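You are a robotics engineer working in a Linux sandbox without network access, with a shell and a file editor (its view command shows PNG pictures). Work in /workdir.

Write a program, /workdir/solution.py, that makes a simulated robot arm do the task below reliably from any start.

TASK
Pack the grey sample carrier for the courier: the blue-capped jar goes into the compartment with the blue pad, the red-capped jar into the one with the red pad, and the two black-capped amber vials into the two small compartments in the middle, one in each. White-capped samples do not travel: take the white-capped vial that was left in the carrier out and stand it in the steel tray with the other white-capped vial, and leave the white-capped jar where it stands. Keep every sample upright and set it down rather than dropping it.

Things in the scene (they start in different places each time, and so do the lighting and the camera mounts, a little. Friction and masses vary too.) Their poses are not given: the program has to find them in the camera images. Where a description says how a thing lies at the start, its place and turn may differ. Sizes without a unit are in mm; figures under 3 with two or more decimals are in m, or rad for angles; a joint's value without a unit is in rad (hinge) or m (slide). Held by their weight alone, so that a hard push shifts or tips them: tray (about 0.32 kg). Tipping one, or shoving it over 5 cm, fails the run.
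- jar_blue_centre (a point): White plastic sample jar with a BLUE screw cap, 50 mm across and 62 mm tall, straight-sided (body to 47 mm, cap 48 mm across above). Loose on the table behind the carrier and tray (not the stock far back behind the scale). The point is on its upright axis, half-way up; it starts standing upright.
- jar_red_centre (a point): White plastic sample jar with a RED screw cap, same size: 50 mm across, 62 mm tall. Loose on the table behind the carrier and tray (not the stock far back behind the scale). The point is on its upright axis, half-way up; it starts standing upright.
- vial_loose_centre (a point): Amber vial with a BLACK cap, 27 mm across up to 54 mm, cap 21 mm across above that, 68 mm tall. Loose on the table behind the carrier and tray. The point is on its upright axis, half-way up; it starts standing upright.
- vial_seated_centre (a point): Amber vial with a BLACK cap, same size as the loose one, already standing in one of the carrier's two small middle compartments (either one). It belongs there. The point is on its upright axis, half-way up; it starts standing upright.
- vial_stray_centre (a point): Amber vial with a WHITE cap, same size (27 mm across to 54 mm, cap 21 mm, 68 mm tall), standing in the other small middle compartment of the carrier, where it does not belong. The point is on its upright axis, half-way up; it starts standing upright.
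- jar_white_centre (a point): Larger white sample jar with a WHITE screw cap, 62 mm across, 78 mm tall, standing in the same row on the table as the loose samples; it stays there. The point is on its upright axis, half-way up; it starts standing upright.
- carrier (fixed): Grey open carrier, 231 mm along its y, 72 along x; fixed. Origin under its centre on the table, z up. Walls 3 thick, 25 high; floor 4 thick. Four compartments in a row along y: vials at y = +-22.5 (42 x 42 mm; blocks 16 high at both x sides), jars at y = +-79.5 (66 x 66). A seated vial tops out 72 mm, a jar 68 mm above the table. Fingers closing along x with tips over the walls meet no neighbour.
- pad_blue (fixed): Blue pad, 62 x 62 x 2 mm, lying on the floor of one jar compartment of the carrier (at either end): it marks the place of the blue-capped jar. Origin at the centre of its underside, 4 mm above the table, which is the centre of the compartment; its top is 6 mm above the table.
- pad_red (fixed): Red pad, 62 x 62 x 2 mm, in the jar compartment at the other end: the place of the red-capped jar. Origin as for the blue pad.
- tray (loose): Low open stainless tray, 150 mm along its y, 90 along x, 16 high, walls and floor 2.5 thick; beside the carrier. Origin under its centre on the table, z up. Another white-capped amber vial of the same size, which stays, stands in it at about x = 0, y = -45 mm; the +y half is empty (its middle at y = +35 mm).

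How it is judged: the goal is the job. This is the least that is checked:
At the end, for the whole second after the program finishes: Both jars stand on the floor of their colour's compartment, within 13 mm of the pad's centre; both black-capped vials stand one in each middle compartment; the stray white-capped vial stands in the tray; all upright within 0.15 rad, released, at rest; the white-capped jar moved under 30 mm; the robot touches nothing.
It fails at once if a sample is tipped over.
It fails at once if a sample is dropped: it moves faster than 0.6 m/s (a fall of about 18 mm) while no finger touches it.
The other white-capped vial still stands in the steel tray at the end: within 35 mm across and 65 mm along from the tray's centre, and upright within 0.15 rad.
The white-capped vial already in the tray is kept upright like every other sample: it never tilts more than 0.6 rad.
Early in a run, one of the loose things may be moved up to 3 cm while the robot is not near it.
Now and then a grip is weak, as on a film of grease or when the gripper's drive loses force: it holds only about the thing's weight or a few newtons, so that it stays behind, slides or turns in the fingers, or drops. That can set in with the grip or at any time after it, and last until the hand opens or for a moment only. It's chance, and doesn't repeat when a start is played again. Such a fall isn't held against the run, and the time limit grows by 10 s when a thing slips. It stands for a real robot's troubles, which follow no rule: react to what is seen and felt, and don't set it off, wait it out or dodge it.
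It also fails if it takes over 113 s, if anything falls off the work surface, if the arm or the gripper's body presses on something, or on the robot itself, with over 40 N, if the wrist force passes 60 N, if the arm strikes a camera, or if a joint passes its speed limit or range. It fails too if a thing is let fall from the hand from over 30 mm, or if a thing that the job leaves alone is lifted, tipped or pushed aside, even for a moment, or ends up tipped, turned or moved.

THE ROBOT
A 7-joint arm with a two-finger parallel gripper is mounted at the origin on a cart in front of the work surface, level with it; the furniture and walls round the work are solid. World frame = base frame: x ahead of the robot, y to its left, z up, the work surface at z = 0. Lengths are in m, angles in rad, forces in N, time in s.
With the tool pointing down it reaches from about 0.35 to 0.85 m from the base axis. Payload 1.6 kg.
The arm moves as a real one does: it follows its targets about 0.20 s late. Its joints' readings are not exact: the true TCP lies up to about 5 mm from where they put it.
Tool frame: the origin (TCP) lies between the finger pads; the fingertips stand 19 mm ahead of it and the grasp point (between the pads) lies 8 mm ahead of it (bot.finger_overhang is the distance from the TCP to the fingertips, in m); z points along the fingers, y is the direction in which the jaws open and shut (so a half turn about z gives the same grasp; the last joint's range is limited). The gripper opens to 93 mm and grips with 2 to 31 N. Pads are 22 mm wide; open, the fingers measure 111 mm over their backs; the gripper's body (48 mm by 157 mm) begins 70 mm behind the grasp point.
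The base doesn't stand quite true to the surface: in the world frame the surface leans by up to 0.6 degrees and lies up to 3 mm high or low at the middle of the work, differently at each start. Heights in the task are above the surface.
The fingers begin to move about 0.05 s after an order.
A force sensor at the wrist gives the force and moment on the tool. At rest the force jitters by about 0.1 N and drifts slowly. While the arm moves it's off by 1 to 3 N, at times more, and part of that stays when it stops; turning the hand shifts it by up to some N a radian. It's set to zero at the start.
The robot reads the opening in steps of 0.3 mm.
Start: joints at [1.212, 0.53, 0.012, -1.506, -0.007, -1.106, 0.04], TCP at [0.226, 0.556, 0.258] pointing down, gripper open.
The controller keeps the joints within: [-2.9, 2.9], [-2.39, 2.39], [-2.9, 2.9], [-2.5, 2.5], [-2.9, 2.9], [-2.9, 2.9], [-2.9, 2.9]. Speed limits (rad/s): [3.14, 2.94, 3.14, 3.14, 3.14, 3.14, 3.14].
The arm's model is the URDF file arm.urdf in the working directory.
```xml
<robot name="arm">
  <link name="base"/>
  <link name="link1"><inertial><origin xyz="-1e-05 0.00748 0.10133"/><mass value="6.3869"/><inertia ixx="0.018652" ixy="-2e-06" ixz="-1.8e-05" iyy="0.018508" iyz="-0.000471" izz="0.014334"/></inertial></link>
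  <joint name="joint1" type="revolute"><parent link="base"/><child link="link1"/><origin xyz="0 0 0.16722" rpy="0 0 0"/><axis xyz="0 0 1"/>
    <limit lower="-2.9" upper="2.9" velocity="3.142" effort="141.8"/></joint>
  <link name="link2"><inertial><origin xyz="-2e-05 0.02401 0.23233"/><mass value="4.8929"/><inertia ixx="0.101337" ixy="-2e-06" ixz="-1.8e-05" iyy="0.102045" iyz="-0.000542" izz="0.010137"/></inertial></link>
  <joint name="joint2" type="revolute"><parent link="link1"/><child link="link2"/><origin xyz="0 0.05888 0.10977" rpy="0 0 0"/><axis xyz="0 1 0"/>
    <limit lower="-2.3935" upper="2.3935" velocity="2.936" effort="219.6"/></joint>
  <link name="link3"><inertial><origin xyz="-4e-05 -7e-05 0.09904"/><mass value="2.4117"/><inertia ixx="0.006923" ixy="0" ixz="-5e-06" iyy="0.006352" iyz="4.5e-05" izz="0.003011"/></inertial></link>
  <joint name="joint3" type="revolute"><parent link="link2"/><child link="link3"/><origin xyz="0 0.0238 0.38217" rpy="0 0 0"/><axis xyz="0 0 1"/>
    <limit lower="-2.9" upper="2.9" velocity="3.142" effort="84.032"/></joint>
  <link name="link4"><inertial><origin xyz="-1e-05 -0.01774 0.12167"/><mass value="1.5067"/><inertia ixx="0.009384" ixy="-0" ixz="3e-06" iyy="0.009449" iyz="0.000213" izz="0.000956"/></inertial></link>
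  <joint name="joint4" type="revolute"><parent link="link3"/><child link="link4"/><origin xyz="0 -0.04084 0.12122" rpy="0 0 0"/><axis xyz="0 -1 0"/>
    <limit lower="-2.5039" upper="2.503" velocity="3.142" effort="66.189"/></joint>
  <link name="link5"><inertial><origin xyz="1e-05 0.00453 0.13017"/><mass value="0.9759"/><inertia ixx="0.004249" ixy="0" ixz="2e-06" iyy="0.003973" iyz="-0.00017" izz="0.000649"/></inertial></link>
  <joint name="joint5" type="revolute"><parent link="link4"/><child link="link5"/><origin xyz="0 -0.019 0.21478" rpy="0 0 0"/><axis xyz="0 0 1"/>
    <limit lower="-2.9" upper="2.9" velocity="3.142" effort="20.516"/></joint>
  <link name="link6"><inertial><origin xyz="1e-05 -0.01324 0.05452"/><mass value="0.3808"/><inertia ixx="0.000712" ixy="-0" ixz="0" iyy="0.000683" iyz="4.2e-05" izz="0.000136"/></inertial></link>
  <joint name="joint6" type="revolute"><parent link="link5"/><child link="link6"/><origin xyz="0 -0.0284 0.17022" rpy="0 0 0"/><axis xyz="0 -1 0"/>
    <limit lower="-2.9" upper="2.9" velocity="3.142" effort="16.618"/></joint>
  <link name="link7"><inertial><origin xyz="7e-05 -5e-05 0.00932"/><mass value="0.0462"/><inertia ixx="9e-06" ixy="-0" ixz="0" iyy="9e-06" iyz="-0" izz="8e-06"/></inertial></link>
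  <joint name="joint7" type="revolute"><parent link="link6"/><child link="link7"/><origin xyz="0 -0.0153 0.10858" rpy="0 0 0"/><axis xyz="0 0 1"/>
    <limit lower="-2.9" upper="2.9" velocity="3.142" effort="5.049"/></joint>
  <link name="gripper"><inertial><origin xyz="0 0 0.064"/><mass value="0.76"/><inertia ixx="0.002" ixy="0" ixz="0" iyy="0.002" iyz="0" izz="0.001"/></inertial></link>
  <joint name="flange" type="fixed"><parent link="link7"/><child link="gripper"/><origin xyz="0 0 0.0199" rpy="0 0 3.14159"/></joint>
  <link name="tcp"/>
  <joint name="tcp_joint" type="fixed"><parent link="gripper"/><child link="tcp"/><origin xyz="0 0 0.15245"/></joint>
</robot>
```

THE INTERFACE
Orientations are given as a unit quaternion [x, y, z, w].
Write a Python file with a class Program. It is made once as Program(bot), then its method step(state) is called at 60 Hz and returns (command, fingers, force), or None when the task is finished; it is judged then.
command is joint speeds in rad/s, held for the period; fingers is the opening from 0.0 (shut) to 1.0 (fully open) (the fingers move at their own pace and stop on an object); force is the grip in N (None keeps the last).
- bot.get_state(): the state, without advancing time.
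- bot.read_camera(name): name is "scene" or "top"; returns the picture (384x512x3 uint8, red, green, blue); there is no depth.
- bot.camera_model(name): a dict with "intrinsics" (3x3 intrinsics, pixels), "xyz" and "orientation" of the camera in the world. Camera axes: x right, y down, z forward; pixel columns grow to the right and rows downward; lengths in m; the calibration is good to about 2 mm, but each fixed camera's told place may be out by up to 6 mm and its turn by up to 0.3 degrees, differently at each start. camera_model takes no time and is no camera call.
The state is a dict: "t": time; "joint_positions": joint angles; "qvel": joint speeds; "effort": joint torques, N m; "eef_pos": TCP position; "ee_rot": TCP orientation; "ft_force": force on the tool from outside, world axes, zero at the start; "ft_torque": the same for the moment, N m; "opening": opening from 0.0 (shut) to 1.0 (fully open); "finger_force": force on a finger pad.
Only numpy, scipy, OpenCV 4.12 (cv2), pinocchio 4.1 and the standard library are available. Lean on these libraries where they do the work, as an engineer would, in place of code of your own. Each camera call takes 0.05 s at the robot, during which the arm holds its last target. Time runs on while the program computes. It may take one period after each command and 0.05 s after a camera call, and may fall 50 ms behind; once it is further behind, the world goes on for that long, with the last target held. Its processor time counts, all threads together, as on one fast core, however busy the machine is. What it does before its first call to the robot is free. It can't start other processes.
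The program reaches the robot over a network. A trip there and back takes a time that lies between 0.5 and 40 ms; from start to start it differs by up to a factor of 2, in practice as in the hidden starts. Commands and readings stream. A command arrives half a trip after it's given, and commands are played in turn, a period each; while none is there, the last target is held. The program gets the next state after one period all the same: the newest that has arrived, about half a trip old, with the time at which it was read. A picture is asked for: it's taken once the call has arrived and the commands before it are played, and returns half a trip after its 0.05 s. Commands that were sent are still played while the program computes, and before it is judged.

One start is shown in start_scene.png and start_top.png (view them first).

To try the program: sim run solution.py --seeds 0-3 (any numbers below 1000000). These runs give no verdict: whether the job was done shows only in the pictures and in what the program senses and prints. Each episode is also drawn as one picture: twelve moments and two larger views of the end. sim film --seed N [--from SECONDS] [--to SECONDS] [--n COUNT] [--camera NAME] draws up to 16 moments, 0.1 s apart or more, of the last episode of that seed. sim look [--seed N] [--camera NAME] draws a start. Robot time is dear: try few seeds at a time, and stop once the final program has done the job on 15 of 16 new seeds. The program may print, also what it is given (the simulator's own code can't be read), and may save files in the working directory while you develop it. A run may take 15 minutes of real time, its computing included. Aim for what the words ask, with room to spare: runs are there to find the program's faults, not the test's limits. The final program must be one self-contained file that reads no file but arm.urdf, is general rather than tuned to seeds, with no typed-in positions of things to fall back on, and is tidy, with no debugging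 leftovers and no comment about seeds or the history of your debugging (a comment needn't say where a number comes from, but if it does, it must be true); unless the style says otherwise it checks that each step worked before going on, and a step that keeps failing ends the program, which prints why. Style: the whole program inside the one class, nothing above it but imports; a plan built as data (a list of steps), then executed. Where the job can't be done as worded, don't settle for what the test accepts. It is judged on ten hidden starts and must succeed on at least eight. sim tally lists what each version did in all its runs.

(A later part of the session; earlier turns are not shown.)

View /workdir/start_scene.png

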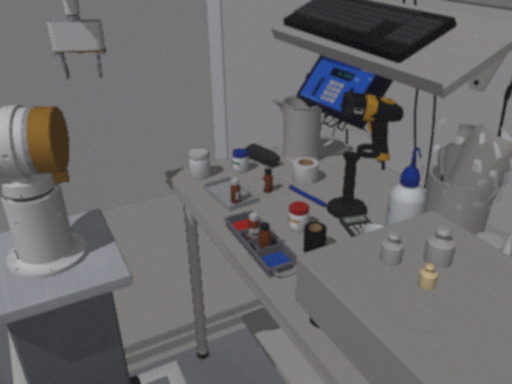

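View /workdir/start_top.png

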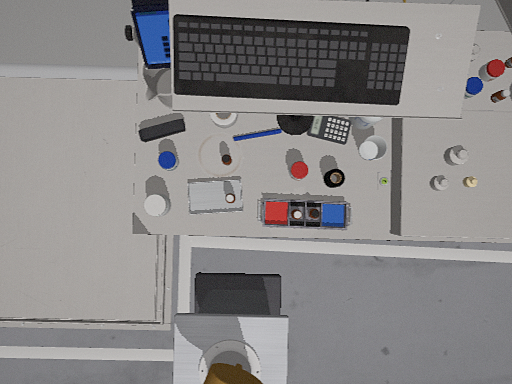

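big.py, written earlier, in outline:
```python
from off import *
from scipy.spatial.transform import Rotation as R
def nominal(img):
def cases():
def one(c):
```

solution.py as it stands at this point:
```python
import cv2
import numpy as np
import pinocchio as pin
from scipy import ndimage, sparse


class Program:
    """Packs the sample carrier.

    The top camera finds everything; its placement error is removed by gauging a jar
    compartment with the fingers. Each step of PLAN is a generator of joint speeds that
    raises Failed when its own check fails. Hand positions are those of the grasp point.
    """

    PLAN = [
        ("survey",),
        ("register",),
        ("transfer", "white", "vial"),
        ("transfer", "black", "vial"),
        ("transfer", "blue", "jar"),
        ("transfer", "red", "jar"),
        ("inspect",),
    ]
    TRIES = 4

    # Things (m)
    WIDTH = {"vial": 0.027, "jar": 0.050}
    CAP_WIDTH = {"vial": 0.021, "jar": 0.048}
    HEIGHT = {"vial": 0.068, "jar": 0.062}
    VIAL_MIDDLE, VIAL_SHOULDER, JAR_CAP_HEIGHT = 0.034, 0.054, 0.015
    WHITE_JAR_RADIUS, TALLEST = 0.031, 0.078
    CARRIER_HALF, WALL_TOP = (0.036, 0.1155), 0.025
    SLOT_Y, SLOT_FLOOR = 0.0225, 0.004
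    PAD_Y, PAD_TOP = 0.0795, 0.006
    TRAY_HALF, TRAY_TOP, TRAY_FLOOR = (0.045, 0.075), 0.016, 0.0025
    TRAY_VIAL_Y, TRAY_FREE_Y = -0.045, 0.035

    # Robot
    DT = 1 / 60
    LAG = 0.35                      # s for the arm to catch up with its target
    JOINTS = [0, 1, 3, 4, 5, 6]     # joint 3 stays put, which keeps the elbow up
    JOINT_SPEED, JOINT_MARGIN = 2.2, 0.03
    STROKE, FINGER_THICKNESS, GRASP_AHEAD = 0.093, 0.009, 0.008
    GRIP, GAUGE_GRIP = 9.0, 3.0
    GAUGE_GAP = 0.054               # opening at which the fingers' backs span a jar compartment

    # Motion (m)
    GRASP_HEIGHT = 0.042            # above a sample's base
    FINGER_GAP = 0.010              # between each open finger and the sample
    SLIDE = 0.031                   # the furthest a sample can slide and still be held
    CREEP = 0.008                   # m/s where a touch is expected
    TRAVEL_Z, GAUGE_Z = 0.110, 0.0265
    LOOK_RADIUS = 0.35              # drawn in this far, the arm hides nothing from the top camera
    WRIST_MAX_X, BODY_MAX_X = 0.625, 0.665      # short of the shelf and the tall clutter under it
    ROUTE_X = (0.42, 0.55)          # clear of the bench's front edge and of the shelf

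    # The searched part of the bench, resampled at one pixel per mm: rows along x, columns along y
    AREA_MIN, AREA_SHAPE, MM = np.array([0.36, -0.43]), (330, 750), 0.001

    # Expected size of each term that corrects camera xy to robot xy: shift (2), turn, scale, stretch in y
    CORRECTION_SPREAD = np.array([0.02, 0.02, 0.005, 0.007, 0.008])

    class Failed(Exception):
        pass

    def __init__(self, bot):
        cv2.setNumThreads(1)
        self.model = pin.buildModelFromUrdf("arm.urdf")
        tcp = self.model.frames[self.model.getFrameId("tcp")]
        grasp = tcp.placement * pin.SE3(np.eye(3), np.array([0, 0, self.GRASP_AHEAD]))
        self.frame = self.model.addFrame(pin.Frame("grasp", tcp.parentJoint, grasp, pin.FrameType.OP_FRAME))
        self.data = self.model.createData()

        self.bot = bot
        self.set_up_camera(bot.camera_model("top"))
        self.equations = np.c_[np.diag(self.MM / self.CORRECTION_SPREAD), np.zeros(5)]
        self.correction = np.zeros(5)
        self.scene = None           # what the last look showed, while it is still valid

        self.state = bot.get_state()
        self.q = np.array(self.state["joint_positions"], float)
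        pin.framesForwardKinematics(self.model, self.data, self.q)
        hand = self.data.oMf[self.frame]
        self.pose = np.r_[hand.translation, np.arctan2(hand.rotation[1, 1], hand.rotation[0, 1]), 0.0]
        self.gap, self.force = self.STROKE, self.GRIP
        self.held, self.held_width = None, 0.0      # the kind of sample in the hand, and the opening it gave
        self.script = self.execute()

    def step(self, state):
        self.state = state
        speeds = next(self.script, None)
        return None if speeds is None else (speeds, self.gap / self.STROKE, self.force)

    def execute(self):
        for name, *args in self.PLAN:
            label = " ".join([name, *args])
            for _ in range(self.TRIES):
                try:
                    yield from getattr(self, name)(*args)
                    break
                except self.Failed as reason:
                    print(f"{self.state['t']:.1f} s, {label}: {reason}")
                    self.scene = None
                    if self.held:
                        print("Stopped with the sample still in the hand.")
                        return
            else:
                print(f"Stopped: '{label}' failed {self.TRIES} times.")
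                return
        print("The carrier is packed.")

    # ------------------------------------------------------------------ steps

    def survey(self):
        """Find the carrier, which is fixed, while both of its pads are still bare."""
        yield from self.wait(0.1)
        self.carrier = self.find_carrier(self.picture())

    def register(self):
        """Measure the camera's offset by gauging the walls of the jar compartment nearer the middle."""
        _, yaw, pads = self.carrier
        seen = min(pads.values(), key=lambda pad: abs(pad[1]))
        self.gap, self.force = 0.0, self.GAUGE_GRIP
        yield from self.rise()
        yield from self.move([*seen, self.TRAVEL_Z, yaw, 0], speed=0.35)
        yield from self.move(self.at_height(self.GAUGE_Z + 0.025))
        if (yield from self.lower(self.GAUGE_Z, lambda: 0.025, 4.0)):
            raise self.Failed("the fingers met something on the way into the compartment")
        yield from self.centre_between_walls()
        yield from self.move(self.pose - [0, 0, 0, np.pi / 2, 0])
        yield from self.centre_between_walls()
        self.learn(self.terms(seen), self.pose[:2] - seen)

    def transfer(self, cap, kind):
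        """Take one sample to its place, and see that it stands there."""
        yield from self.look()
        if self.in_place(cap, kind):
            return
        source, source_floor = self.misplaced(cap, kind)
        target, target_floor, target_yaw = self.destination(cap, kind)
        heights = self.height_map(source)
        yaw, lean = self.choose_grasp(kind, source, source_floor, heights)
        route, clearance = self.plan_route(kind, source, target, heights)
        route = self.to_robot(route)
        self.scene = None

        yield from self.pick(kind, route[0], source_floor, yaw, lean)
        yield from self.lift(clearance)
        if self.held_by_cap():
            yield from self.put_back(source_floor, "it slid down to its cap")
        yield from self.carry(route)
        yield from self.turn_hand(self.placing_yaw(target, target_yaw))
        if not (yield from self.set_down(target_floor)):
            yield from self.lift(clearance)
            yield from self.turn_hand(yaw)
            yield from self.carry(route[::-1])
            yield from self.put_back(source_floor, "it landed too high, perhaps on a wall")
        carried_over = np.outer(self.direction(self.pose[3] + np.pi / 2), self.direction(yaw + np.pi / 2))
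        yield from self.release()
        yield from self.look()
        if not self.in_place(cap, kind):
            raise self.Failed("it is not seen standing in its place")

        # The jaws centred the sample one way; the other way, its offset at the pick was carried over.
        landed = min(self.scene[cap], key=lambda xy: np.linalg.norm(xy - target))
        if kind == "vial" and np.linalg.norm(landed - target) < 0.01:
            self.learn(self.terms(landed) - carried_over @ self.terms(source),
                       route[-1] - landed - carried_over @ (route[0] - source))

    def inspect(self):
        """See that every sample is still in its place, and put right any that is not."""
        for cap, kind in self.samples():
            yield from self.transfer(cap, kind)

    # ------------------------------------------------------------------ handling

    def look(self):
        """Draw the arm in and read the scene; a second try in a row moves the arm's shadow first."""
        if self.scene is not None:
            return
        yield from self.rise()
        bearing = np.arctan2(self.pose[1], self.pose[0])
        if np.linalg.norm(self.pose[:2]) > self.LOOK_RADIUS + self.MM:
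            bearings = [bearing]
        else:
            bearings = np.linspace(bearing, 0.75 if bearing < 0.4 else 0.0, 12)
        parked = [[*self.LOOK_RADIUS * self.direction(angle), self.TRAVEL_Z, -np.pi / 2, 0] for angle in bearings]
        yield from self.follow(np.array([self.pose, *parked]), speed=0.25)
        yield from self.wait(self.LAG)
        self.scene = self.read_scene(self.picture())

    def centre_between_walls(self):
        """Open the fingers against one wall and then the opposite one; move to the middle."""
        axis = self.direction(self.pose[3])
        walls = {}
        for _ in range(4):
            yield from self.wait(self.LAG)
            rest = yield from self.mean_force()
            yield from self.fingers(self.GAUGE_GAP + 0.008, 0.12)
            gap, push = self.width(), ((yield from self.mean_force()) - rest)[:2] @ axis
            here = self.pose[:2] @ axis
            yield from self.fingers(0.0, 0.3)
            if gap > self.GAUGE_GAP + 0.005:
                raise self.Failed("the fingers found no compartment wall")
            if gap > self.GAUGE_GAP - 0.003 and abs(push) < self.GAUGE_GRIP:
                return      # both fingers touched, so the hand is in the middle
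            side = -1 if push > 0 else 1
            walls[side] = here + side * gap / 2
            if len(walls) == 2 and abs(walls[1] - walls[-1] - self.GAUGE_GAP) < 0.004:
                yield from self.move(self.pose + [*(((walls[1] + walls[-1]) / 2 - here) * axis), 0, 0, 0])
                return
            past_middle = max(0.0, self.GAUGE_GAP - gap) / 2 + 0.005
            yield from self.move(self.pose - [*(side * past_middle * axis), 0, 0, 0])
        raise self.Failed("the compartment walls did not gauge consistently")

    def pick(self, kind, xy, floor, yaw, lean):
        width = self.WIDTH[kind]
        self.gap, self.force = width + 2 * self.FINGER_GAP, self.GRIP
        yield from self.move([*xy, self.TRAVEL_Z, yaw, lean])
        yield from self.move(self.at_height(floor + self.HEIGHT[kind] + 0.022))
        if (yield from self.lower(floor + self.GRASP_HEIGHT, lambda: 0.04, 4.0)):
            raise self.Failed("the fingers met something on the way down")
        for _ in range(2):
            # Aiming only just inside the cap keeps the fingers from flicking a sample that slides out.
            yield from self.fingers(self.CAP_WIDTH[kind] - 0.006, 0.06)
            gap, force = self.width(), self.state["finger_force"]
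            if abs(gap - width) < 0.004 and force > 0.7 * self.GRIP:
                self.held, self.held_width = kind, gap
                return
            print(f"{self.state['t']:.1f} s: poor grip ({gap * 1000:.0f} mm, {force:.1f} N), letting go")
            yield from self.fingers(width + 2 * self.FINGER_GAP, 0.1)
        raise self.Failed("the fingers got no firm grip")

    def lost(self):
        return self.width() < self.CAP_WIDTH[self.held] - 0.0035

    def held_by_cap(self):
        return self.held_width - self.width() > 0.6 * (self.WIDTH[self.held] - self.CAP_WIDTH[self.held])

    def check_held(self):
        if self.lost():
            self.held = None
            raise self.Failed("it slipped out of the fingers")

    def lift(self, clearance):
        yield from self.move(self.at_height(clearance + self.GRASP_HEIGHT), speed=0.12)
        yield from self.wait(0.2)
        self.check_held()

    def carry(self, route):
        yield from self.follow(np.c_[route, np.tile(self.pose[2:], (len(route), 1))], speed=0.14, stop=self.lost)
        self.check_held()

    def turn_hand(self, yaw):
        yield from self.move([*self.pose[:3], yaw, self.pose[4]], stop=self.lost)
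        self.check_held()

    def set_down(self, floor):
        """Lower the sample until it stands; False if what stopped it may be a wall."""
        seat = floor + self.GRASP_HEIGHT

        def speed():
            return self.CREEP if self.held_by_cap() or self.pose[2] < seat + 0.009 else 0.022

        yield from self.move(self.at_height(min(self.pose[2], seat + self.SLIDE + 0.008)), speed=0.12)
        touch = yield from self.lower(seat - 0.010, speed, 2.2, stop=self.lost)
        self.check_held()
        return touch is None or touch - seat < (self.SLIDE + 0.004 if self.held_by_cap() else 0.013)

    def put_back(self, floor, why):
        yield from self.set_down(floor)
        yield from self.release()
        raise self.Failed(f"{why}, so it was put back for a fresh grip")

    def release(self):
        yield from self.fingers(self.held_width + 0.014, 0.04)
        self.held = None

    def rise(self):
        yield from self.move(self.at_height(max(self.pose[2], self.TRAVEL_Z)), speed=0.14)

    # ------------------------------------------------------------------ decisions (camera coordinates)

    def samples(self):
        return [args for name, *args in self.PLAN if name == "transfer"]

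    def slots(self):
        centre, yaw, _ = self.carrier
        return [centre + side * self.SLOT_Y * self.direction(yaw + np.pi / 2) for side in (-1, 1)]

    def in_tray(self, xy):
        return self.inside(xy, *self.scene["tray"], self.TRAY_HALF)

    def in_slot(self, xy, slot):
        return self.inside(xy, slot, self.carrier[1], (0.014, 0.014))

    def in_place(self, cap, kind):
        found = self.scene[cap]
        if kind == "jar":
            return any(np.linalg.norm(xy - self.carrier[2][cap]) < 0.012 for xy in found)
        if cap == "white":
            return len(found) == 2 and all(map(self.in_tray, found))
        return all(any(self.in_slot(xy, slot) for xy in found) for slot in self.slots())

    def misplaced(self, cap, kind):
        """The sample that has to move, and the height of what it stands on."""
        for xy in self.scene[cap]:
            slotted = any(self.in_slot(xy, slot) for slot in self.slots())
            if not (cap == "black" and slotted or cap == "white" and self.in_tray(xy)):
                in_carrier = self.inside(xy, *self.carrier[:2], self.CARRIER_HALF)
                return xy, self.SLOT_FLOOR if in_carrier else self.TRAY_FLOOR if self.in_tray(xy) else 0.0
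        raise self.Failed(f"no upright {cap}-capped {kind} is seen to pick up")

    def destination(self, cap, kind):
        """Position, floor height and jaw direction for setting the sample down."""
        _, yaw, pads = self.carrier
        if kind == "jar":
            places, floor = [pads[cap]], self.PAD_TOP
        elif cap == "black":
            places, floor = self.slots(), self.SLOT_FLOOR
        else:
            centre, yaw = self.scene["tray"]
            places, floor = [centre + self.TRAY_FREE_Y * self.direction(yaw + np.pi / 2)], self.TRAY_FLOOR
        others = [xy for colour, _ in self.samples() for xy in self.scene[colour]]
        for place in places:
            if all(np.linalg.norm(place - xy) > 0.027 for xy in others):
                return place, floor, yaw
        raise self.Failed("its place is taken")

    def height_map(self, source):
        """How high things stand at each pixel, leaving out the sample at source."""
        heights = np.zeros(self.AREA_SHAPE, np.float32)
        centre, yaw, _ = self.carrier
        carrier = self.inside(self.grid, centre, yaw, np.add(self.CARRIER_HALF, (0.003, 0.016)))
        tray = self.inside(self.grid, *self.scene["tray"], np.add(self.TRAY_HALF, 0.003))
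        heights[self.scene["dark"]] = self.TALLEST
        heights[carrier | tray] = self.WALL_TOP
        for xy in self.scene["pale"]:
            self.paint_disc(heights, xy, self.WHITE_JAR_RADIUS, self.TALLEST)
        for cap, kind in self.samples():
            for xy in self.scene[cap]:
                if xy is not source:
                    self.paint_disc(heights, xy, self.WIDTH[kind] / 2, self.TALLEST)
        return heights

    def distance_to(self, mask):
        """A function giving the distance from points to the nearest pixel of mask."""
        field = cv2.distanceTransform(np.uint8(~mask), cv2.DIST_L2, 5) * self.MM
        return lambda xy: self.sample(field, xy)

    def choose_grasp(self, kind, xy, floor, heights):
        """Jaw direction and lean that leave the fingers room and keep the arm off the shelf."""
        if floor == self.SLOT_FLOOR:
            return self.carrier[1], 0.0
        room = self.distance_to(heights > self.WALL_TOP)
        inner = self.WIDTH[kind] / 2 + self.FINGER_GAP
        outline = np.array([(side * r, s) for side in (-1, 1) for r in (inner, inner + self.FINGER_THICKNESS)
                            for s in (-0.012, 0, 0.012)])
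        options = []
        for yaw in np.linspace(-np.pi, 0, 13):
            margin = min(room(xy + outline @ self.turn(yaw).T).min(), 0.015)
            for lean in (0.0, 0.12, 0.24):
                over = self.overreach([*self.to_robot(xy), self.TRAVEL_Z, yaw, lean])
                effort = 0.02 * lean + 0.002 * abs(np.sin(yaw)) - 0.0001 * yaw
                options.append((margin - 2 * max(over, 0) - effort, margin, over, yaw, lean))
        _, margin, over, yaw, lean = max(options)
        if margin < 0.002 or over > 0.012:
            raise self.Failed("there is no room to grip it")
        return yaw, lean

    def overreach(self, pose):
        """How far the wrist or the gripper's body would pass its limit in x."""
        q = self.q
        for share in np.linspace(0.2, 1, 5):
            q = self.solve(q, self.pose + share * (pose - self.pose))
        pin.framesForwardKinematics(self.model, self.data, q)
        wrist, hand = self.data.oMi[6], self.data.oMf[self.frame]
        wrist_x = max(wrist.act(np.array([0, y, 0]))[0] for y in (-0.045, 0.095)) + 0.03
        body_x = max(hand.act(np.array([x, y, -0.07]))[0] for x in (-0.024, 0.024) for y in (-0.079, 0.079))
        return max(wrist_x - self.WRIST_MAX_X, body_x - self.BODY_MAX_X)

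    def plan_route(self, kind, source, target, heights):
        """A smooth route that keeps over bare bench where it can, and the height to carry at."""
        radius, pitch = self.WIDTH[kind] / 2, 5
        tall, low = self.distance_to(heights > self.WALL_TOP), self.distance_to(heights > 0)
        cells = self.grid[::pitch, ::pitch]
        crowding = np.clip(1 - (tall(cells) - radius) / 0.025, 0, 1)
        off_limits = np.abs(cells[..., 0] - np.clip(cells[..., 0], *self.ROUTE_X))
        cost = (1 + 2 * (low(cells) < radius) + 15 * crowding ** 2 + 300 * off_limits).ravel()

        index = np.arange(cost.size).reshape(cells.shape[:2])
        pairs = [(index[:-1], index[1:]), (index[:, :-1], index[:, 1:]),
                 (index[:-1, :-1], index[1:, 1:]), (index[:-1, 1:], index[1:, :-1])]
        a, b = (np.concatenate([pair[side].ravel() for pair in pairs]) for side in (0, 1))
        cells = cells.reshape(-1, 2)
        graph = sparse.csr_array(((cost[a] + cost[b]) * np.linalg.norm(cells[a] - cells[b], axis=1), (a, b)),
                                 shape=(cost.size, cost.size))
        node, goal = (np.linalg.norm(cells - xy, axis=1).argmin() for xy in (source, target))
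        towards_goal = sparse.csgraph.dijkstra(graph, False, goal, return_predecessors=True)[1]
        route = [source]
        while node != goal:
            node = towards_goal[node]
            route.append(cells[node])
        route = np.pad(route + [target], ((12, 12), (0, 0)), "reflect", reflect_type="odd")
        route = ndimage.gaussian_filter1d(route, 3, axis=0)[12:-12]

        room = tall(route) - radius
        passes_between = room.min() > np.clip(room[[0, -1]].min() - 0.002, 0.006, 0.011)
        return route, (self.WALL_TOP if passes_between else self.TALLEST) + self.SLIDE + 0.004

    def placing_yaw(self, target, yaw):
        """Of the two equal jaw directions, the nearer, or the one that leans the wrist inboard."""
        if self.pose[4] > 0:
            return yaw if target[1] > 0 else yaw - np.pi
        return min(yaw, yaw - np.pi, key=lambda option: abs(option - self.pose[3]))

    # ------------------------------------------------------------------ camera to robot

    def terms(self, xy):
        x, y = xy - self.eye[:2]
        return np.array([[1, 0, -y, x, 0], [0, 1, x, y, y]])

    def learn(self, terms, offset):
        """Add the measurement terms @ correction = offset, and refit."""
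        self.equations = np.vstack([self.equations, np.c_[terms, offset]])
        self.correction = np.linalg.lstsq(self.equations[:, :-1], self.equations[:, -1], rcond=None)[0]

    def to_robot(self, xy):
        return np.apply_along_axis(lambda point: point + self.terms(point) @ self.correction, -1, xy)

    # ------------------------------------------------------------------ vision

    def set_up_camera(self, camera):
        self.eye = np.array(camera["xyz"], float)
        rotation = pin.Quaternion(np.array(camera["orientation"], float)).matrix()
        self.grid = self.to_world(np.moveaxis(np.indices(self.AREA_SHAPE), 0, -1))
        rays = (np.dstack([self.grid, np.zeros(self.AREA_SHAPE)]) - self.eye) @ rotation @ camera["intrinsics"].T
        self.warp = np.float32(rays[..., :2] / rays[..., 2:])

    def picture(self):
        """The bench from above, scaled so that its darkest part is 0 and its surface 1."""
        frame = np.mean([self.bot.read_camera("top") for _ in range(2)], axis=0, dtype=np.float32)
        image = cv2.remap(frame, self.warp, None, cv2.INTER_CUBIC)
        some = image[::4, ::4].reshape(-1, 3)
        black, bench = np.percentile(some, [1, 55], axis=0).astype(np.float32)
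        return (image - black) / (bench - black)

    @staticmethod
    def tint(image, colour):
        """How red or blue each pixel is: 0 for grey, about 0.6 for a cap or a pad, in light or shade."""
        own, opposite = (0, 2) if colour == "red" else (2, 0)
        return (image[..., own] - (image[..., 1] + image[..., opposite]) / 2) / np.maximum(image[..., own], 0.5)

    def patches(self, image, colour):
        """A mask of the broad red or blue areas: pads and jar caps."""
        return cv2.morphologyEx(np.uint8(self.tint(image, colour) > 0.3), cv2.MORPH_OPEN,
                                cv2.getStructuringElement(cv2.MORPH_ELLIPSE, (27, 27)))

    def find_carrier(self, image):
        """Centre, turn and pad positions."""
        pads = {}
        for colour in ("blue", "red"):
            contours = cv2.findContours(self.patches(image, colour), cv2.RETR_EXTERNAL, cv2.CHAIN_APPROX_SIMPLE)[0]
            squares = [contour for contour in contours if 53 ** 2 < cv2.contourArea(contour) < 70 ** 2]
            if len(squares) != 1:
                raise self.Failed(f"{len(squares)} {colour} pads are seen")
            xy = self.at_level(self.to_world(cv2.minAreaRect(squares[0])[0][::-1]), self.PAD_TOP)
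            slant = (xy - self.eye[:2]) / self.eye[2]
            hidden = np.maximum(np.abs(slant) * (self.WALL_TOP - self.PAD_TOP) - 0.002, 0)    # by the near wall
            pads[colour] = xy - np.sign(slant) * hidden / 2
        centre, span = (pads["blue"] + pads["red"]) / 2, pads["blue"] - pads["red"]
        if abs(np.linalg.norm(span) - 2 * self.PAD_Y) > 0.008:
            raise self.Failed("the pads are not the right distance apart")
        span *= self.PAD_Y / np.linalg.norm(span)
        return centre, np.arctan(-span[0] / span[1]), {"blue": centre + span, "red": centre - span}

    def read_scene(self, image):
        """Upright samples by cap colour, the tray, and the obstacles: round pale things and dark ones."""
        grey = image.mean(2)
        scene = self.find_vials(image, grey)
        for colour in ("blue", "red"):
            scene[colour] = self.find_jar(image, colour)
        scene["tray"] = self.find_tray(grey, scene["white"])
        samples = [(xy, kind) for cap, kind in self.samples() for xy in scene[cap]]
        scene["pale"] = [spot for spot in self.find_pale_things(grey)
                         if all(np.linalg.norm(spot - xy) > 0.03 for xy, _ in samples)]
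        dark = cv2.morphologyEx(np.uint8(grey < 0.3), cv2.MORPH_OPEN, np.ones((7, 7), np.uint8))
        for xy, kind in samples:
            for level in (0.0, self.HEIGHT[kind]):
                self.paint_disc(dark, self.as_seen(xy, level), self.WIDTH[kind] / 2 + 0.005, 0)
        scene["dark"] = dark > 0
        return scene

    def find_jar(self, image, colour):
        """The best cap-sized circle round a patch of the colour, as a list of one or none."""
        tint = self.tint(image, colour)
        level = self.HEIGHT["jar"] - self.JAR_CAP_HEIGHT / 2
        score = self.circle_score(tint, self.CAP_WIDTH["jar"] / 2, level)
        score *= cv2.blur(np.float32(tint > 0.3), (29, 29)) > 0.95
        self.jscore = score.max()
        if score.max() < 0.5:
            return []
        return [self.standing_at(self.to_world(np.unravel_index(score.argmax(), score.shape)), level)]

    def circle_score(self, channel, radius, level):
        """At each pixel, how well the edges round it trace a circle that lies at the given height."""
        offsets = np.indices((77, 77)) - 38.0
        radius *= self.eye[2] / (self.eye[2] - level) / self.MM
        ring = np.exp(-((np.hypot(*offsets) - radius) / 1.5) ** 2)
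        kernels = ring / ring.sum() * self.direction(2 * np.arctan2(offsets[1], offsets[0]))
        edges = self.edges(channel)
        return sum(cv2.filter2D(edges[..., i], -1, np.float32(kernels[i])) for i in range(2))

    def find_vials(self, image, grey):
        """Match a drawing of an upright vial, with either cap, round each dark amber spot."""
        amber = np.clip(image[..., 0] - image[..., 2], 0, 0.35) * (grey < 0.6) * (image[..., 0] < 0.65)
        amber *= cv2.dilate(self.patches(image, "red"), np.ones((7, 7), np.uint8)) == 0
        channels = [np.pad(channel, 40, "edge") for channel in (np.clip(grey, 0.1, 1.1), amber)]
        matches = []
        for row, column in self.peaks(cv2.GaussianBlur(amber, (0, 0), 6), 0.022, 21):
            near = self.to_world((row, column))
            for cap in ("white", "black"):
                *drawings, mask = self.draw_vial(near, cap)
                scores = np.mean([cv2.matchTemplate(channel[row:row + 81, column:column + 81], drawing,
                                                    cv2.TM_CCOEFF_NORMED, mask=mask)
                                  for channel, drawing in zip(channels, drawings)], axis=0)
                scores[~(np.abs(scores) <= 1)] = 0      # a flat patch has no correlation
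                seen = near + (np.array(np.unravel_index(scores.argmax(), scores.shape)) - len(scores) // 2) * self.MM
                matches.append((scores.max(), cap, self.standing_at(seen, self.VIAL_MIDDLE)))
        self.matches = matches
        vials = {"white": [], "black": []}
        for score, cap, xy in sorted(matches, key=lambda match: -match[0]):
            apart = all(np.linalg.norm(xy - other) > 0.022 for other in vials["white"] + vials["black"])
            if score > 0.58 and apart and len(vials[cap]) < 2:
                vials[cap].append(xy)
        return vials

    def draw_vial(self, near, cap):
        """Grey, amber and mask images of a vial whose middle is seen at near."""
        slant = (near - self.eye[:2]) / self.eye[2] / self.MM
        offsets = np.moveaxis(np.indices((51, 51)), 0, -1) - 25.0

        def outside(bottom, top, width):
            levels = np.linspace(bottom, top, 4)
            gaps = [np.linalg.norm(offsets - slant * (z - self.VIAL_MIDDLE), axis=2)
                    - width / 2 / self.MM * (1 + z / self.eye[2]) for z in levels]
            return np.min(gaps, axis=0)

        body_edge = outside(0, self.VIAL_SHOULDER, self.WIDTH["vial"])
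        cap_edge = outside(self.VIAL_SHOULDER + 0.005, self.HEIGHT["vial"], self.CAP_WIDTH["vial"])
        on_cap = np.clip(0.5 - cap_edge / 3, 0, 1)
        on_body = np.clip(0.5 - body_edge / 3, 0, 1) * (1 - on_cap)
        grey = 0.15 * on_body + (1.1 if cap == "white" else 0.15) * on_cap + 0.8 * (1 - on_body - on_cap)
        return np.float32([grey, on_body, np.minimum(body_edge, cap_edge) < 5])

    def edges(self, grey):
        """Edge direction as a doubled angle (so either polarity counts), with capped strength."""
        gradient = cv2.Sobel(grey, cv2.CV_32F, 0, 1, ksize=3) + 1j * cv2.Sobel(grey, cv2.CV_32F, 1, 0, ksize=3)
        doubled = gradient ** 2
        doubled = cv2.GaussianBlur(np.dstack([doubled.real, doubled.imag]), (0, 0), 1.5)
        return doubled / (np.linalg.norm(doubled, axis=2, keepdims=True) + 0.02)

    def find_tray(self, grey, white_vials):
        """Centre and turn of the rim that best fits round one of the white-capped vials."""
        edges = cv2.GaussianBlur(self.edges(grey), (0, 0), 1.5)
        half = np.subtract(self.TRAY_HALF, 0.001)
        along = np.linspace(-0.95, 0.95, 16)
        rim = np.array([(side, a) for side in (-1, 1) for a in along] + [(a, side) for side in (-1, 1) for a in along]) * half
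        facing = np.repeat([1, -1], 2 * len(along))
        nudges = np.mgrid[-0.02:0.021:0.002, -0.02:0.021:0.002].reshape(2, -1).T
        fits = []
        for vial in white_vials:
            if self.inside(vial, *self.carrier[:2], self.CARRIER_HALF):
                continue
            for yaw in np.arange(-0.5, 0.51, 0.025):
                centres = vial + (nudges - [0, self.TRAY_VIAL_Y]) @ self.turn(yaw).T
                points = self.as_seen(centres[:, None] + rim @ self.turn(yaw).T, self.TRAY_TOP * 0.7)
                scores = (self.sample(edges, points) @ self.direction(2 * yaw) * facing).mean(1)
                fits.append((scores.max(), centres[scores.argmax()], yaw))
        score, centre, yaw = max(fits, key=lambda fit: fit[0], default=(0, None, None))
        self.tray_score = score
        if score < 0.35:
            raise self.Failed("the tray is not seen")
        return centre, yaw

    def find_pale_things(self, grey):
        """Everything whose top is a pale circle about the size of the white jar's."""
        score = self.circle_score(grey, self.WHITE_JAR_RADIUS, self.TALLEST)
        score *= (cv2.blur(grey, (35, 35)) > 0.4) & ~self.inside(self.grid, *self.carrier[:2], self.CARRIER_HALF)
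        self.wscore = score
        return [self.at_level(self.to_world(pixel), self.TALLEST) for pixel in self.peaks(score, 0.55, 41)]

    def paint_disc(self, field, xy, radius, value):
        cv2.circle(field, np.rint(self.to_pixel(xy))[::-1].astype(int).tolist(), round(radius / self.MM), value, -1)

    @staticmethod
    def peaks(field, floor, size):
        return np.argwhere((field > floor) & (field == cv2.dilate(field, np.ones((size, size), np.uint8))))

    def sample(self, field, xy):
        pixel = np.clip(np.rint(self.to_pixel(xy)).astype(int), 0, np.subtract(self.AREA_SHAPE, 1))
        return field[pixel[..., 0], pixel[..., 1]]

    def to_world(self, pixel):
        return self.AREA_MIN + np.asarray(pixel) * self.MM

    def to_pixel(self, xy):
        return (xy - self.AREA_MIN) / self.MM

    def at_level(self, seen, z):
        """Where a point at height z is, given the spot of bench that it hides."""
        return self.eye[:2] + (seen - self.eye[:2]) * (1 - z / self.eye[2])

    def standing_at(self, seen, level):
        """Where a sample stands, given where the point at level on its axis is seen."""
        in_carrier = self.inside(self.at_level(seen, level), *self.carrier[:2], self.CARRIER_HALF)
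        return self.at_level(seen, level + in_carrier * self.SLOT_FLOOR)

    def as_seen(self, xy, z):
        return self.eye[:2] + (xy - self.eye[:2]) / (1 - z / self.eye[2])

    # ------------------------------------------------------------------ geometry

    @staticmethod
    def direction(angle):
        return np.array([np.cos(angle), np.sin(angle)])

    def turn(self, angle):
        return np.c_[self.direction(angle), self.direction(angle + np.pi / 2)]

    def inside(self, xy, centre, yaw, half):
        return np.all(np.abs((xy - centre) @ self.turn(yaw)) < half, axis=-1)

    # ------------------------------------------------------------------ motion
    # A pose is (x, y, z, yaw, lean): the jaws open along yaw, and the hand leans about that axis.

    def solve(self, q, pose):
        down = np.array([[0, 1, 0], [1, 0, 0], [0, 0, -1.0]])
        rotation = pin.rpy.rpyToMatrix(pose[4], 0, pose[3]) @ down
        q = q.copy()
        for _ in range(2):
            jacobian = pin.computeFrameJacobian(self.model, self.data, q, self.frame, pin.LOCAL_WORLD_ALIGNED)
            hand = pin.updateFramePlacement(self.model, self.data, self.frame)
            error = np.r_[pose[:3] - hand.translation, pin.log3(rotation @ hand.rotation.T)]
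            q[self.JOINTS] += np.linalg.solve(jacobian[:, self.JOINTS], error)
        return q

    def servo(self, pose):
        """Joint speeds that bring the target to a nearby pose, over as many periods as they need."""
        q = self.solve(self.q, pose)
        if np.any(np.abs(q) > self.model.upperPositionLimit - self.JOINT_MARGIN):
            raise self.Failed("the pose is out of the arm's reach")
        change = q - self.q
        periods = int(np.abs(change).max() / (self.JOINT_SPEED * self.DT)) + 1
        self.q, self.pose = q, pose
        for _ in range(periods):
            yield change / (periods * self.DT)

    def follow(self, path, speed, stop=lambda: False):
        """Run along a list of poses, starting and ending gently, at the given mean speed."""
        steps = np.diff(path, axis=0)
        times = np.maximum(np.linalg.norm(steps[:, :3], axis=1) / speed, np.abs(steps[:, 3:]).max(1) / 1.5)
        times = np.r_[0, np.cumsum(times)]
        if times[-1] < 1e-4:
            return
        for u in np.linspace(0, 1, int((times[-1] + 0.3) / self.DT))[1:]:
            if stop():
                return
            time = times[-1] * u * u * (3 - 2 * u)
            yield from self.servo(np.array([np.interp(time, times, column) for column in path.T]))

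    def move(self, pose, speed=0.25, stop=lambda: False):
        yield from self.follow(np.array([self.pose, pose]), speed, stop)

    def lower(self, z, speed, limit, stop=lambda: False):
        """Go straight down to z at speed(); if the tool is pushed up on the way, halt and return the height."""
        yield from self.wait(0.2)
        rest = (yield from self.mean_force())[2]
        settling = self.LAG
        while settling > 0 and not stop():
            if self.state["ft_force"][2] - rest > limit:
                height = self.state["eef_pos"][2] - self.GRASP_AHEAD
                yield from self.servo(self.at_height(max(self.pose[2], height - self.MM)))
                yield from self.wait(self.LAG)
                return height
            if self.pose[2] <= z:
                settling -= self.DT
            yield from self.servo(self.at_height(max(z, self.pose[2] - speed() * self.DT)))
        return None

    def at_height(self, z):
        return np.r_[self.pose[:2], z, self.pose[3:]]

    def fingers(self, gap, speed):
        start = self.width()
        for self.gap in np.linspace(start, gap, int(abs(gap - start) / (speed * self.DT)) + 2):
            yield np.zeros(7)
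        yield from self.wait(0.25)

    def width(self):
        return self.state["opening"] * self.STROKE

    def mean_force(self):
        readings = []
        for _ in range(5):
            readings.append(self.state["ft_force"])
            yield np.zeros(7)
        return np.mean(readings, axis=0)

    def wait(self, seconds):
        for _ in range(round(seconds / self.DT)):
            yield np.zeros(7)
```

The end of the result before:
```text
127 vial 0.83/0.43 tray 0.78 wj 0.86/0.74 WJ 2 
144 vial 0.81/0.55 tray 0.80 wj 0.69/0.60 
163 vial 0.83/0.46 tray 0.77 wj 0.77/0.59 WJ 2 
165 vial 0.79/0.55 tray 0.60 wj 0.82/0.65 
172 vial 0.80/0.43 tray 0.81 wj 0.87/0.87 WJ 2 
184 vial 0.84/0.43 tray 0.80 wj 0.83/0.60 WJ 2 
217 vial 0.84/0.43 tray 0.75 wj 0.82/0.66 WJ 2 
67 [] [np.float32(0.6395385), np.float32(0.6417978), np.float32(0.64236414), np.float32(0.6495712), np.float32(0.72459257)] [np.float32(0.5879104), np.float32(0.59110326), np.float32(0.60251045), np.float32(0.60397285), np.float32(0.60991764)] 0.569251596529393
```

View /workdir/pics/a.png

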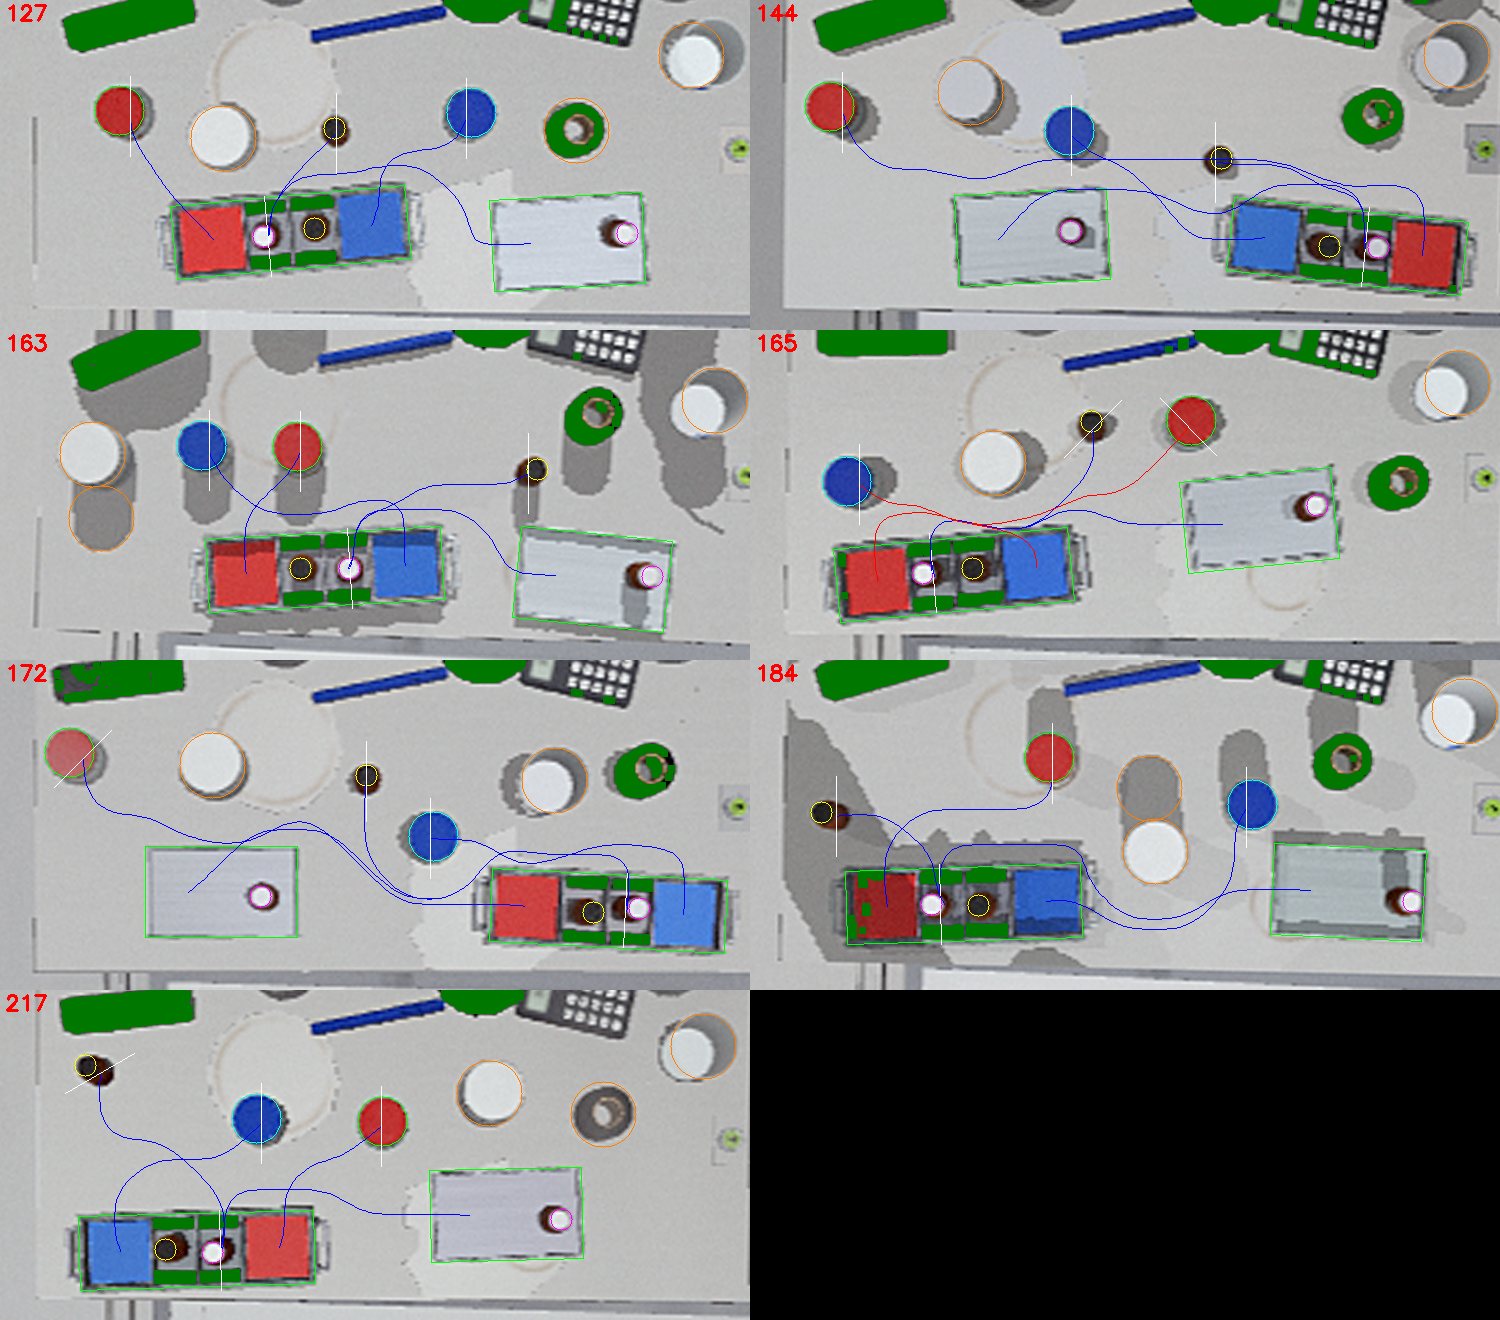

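```bash
cd /workdir; cat > ti.py <<'E'
from big import *
def g(c):
    k,d=c; P=Program(Bot(d)); im=P.picture(); P.carrier=P.find_carrier(im); o=[]
    for col in('red','blue'):
        t=P.tint(im,col); j=P.find_jar(im,col)[0]
        for xy,z,r in((P.carrier[2][col],.006,.026),(j,.062,.018)): o.append(np.percentile(t[np.linalg.norm(P.grid-P.as_seen(xy,z),axis=2)<r],10))
        m=cv2.dilate(P.patches(im,col),np.ones((15,15),np.uint8))==0
        o.append(cv2.morphologyEx(np.float32(t*m),cv2.MORPH_OPEN,cv2.getStructuringElement(2,(27,27))).max())
    return [int(k)]+o
if __name__=='__main__':
    from multiprocessing import Pool
    A=np.array(Pool(4).map(g,list(cases())))
    for i,n in enumerate(['red pad','red cap','red other','blue pad','blue cap','blue other'],1):
        o=np.argsort(A[:,i]*(-1 if 'other' in n else 1))[:5]; print(n,A[o,i],A[o,0],np.median(A[:,i]))
E
python3 ti.py
```

```text
red pad [0.549 0.58  0.581 0.598 0.602] [105. 190. 210. 169. 136.] 0.7300414144992828
red cap [0.469 0.512 0.717 0.72  0.721] [172. 177. 169. 103. 105.] 0.7506541013717651
red other [0.053 0.036 0.024 0.023 0.023] [157. 160. 130. 113. 114.] 0.0
blue pad [0.419 0.42  0.432 0.435 0.458] [177. 190. 105. 137. 134.] 0.6026391685009003
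blue cap [0.468 0.52  0.593 0.613 0.706] [219. 134. 190. 177. 169.] 0.743148922920227
blue other [0.102 0.089 0.082 0.076 0.076] [197. 169. 142. 133. 116.] 0.04818243347108364
```

```bash
cd /workdir; cp solution.py old/sol_dbg.py; python3 - <<'E'
exec(open('ed.py').read())
for l in ("        self.matches = matches\n","        self.wscore = score\n","        self.jscore = score.max()\n","        self.tray_score = score\n"): rep(l,"")
rep("self.tint(image, colour) > 0.3)","self.tint(image, colour) > self.MIN_TINT)")
rep("np.float32(tint > 0.3)","np.float32(tint > self.MIN_TINT)")
rep("(330, 750), 0.001\n","(330, 750), 0.001\n    MIN_TINT = 0.27\n")
rep("grey < 0.3)","grey < 0.36)")
rep("        score *= (cv2.blur(grey, (35, 35)) > 0.4) & ~self.inside(","        score *= ~self.inside(")
s=s.replace("find_pale_things","find_round_things").replace('"pale"','"round"').replace("is a pale circle","is a circle").replace("round pale things and dark ones","round things and dark ones")
d=open('dbg.txt').read().replace(",'js %.2f'%s.jscore","")
open('dbg.txt','w').write(d)
save()
E
mv exp/r*.pkl old/; sim run dev.py --seeds 30-34
```

```text
seed 30: ran (80.39 s, 0.96 s of it while the program computed)
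  peaks (forces smoothed over 0.04 s; joint_speed as a share of its limit): {'wrist_N': 19.67, 'joint_speed': 0.58}
  printed:
    id 416798
      13.9 shift [ 1.8  4.2 -0.   0.   0. ]
      20.3 pick vial [425.6  38.9] yaw 0.02 lean 0.00 w 26.8
      27.9 set True carry z 0.102 touch 1.3 w 26.8
      30.9    seen-put white [ 0.6 -2. ]
      35.5 pick vial [485.7 -43.6] yaw 0.00 lean 0.00 w 26.8
      41.8 set True carry z 0.102 touch -0.1 w 26.8
      44.8    seen-put black [-0.3 -0.9]
      49.7 pick jar [ 590.8 -220.3] yaw -1.05 lean 0.24 w 49.7
      60.0 set True carry z 0.155 touch -1.4 w 49.7
      63.5    seen-put blue [ 1.8 -1.7]
      68.1 pick jar [502.6 228.2] yaw 0.00 lean 0.00 w 49.5
      75.6 set True carry z 0.155 touch 6.3 w 49.5
      78.6    seen-put red [0.3 4.1]
    The carrier is packed.
seed 31: ran (83.3 s, 1.0 s of it while the program computed)
  peaks (forces smoothed over 0.04 s; joint_speed as a share of its limit): {'wrist_N': 14.19, 'joint_speed': 0.67}
  printed:
    id 417616
      14.1 shift [-10.8   0.1  -0.1  -0.1  -0. ]
      20.9 pick vial [ 480.1 -240.5] yaw -0.01 lean 0.00 w 26.8
      29.2 set True carry z 0.102 touch 1.6 w 26.8
      32.2    seen-put white [0.5 4.8]
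    36.9 s: poor grip (27 mm, 2.1 N), letting go
      38.1 pick vial [483.9 -64.1] yaw 0.00 lean 0.00 w 26.8
      45.2 set True carry z 0.102 touch -0.9 w 26.8
      48.2    seen-put black [-1.4 -0.1]
      53.4 pick jar [549.4 175.2] yaw 0.00 lean 0.00 w 49.7
      63.0 set True carry z 0.102 touch 1.3 w 49.5
      66.0    seen-put blue [0.  1.3]
      71.0 pick jar [579.3  51.1] yaw 0.00 lean 0.00 w 49.7
      78.5 set True carry z 0.102 touch -1.1 w 49.7
      81.5    seen-put red [ 0.  -0.5]
    The carrier is packed.
seed 32: ran (83.15 s, 0.85 s of it while the program computed)
  peaks (forces smoothed over 0.04 s; joint_speed as a share of its limit): {'wrist_N': 16.01, 'joint_speed': 0.62}
  printed:
    id 447993
      16.3 shift [-4.  -9.5 -0.   0.1  0.1]
      22.9 pick vial [ 445.9 -215.9] yaw -0.04 lean 0.00 w 26.8
      31.3 set True carry z 0.102 touch 0.3 w 26.8
      34.4    seen-put white [1.1 5.1]
      39.0 pick vial [554.9  68.9] yaw 0.00 lean 0.00 w 26.8
      46.8 set True carry z 0.102 touch 0.2 w 26.8
      49.8    seen-put black [-0.4  0.1]
      54.8 pick jar [558.8 136.1] yaw 0.00 lean 0.00 w 49.7
      63.2 set True carry z 0.155 touch 0.4 w 49.7
      66.2    seen-put blue [1.1 1.2]
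      70.7 pick jar [571.5  -3.9] yaw 0.00 lean 0.00 w 49.7
      78.4 set True carry z 0.102 touch 0.0 w 49.7
      81.4    seen-put red [2.9 0.1]
    The carrier is packed.
seed 33: ran (85.18 s, 0.84 s of it while the program computed)
  peaks (forces smoothed over 0.04 s; joint_speed as a share of its limit): {'wrist_N': 17.1, 'joint_speed': 0.66}
  printed:
    id 471906
      14.1 shift [-3.   0.2 -0.  -0.  -0. ]
      20.8 pick vial [ 484.6 -257.5] yaw -0.06 lean 0.00 w 26.8
      29.3 set True carry z 0.102 touch 0.2 w 26.8
      32.4    seen-put white [0.4 5.8]
      37.1 pick vial [521.9  93.5] yaw 0.00 lean 0.00 w 26.8
      45.2 set True carry z 0.102 touch 1.3 w 26.8
      48.2    seen-put black [0.1 0.1]
      53.6 pick jar [590.5 251.3] yaw -0.79 lean 0.12 w 49.5
      64.8 set True carry z 0.155 touch 3.4 w 49.5
      67.8    seen-put blue [-1.3 -2.1]
      72.3 pick jar [534.6   8.7] yaw 0.00 lean 0.00 w 49.7
      80.5 set True carry z 0.102 touch 1.2 w 49.7
      83.5    seen-put red [1.3 0.5]
    The carrier is packed.
seed 34: ran (78.68 s, 0.74 s of it while the program computed)
  peaks (forces smoothed over 0.04 s; joint_speed as a share of its limit): {'wrist_N': 16.08, 'joint_speed': 0.58}
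  printed:
    id 463979
      11.5 shift [-0.2  6.6 -0.   0.1  0.1]
      18.1 pick vial [450.1 147.8] yaw 0.04 lean 0.00 w 26.8
      26.3 set True carry z 0.102 touch -0.4 w 26.8
      29.4    seen-put white [ 0.6 -3.6]
      34.4 pick vial [596.6  50.6] yaw -0.79 lean 0.12 w 26.8
      41.4 set True carry z 0.102 touch 1.6 w 26.8
      44.6    seen-put black [0.3 1.9]
      49.2 pick jar [519.4 -41.5] yaw 0.00 lean 0.00 w 49.5
      56.4 set True carry z 0.102 touch 1.1 w 49.5
      59.4    seen-put blue [-2.1 -1.7]
      64.5 pick jar [ 585.7 -170.7] yaw -3.14 lean 0.12 w 49.5
      73.8 set True carry z 0.102 touch 6.4 w 49.5
      77.0    seen-put red [-0.5  2.1]
    The carrier is packed.
seed 30 drawn, picture: /workdir/pics/film_30_30.png
seed 31 drawn, picture: /workdir/pics/film_30_31.png
seed 32 drawn, picture: /workdir/pics/film_30_32.png
seed 33 drawn, picture: /workdir/pics/film_30_33.png
seed 34 drawn, picture: /workdir/pics/film_30_34.png
5 run
```

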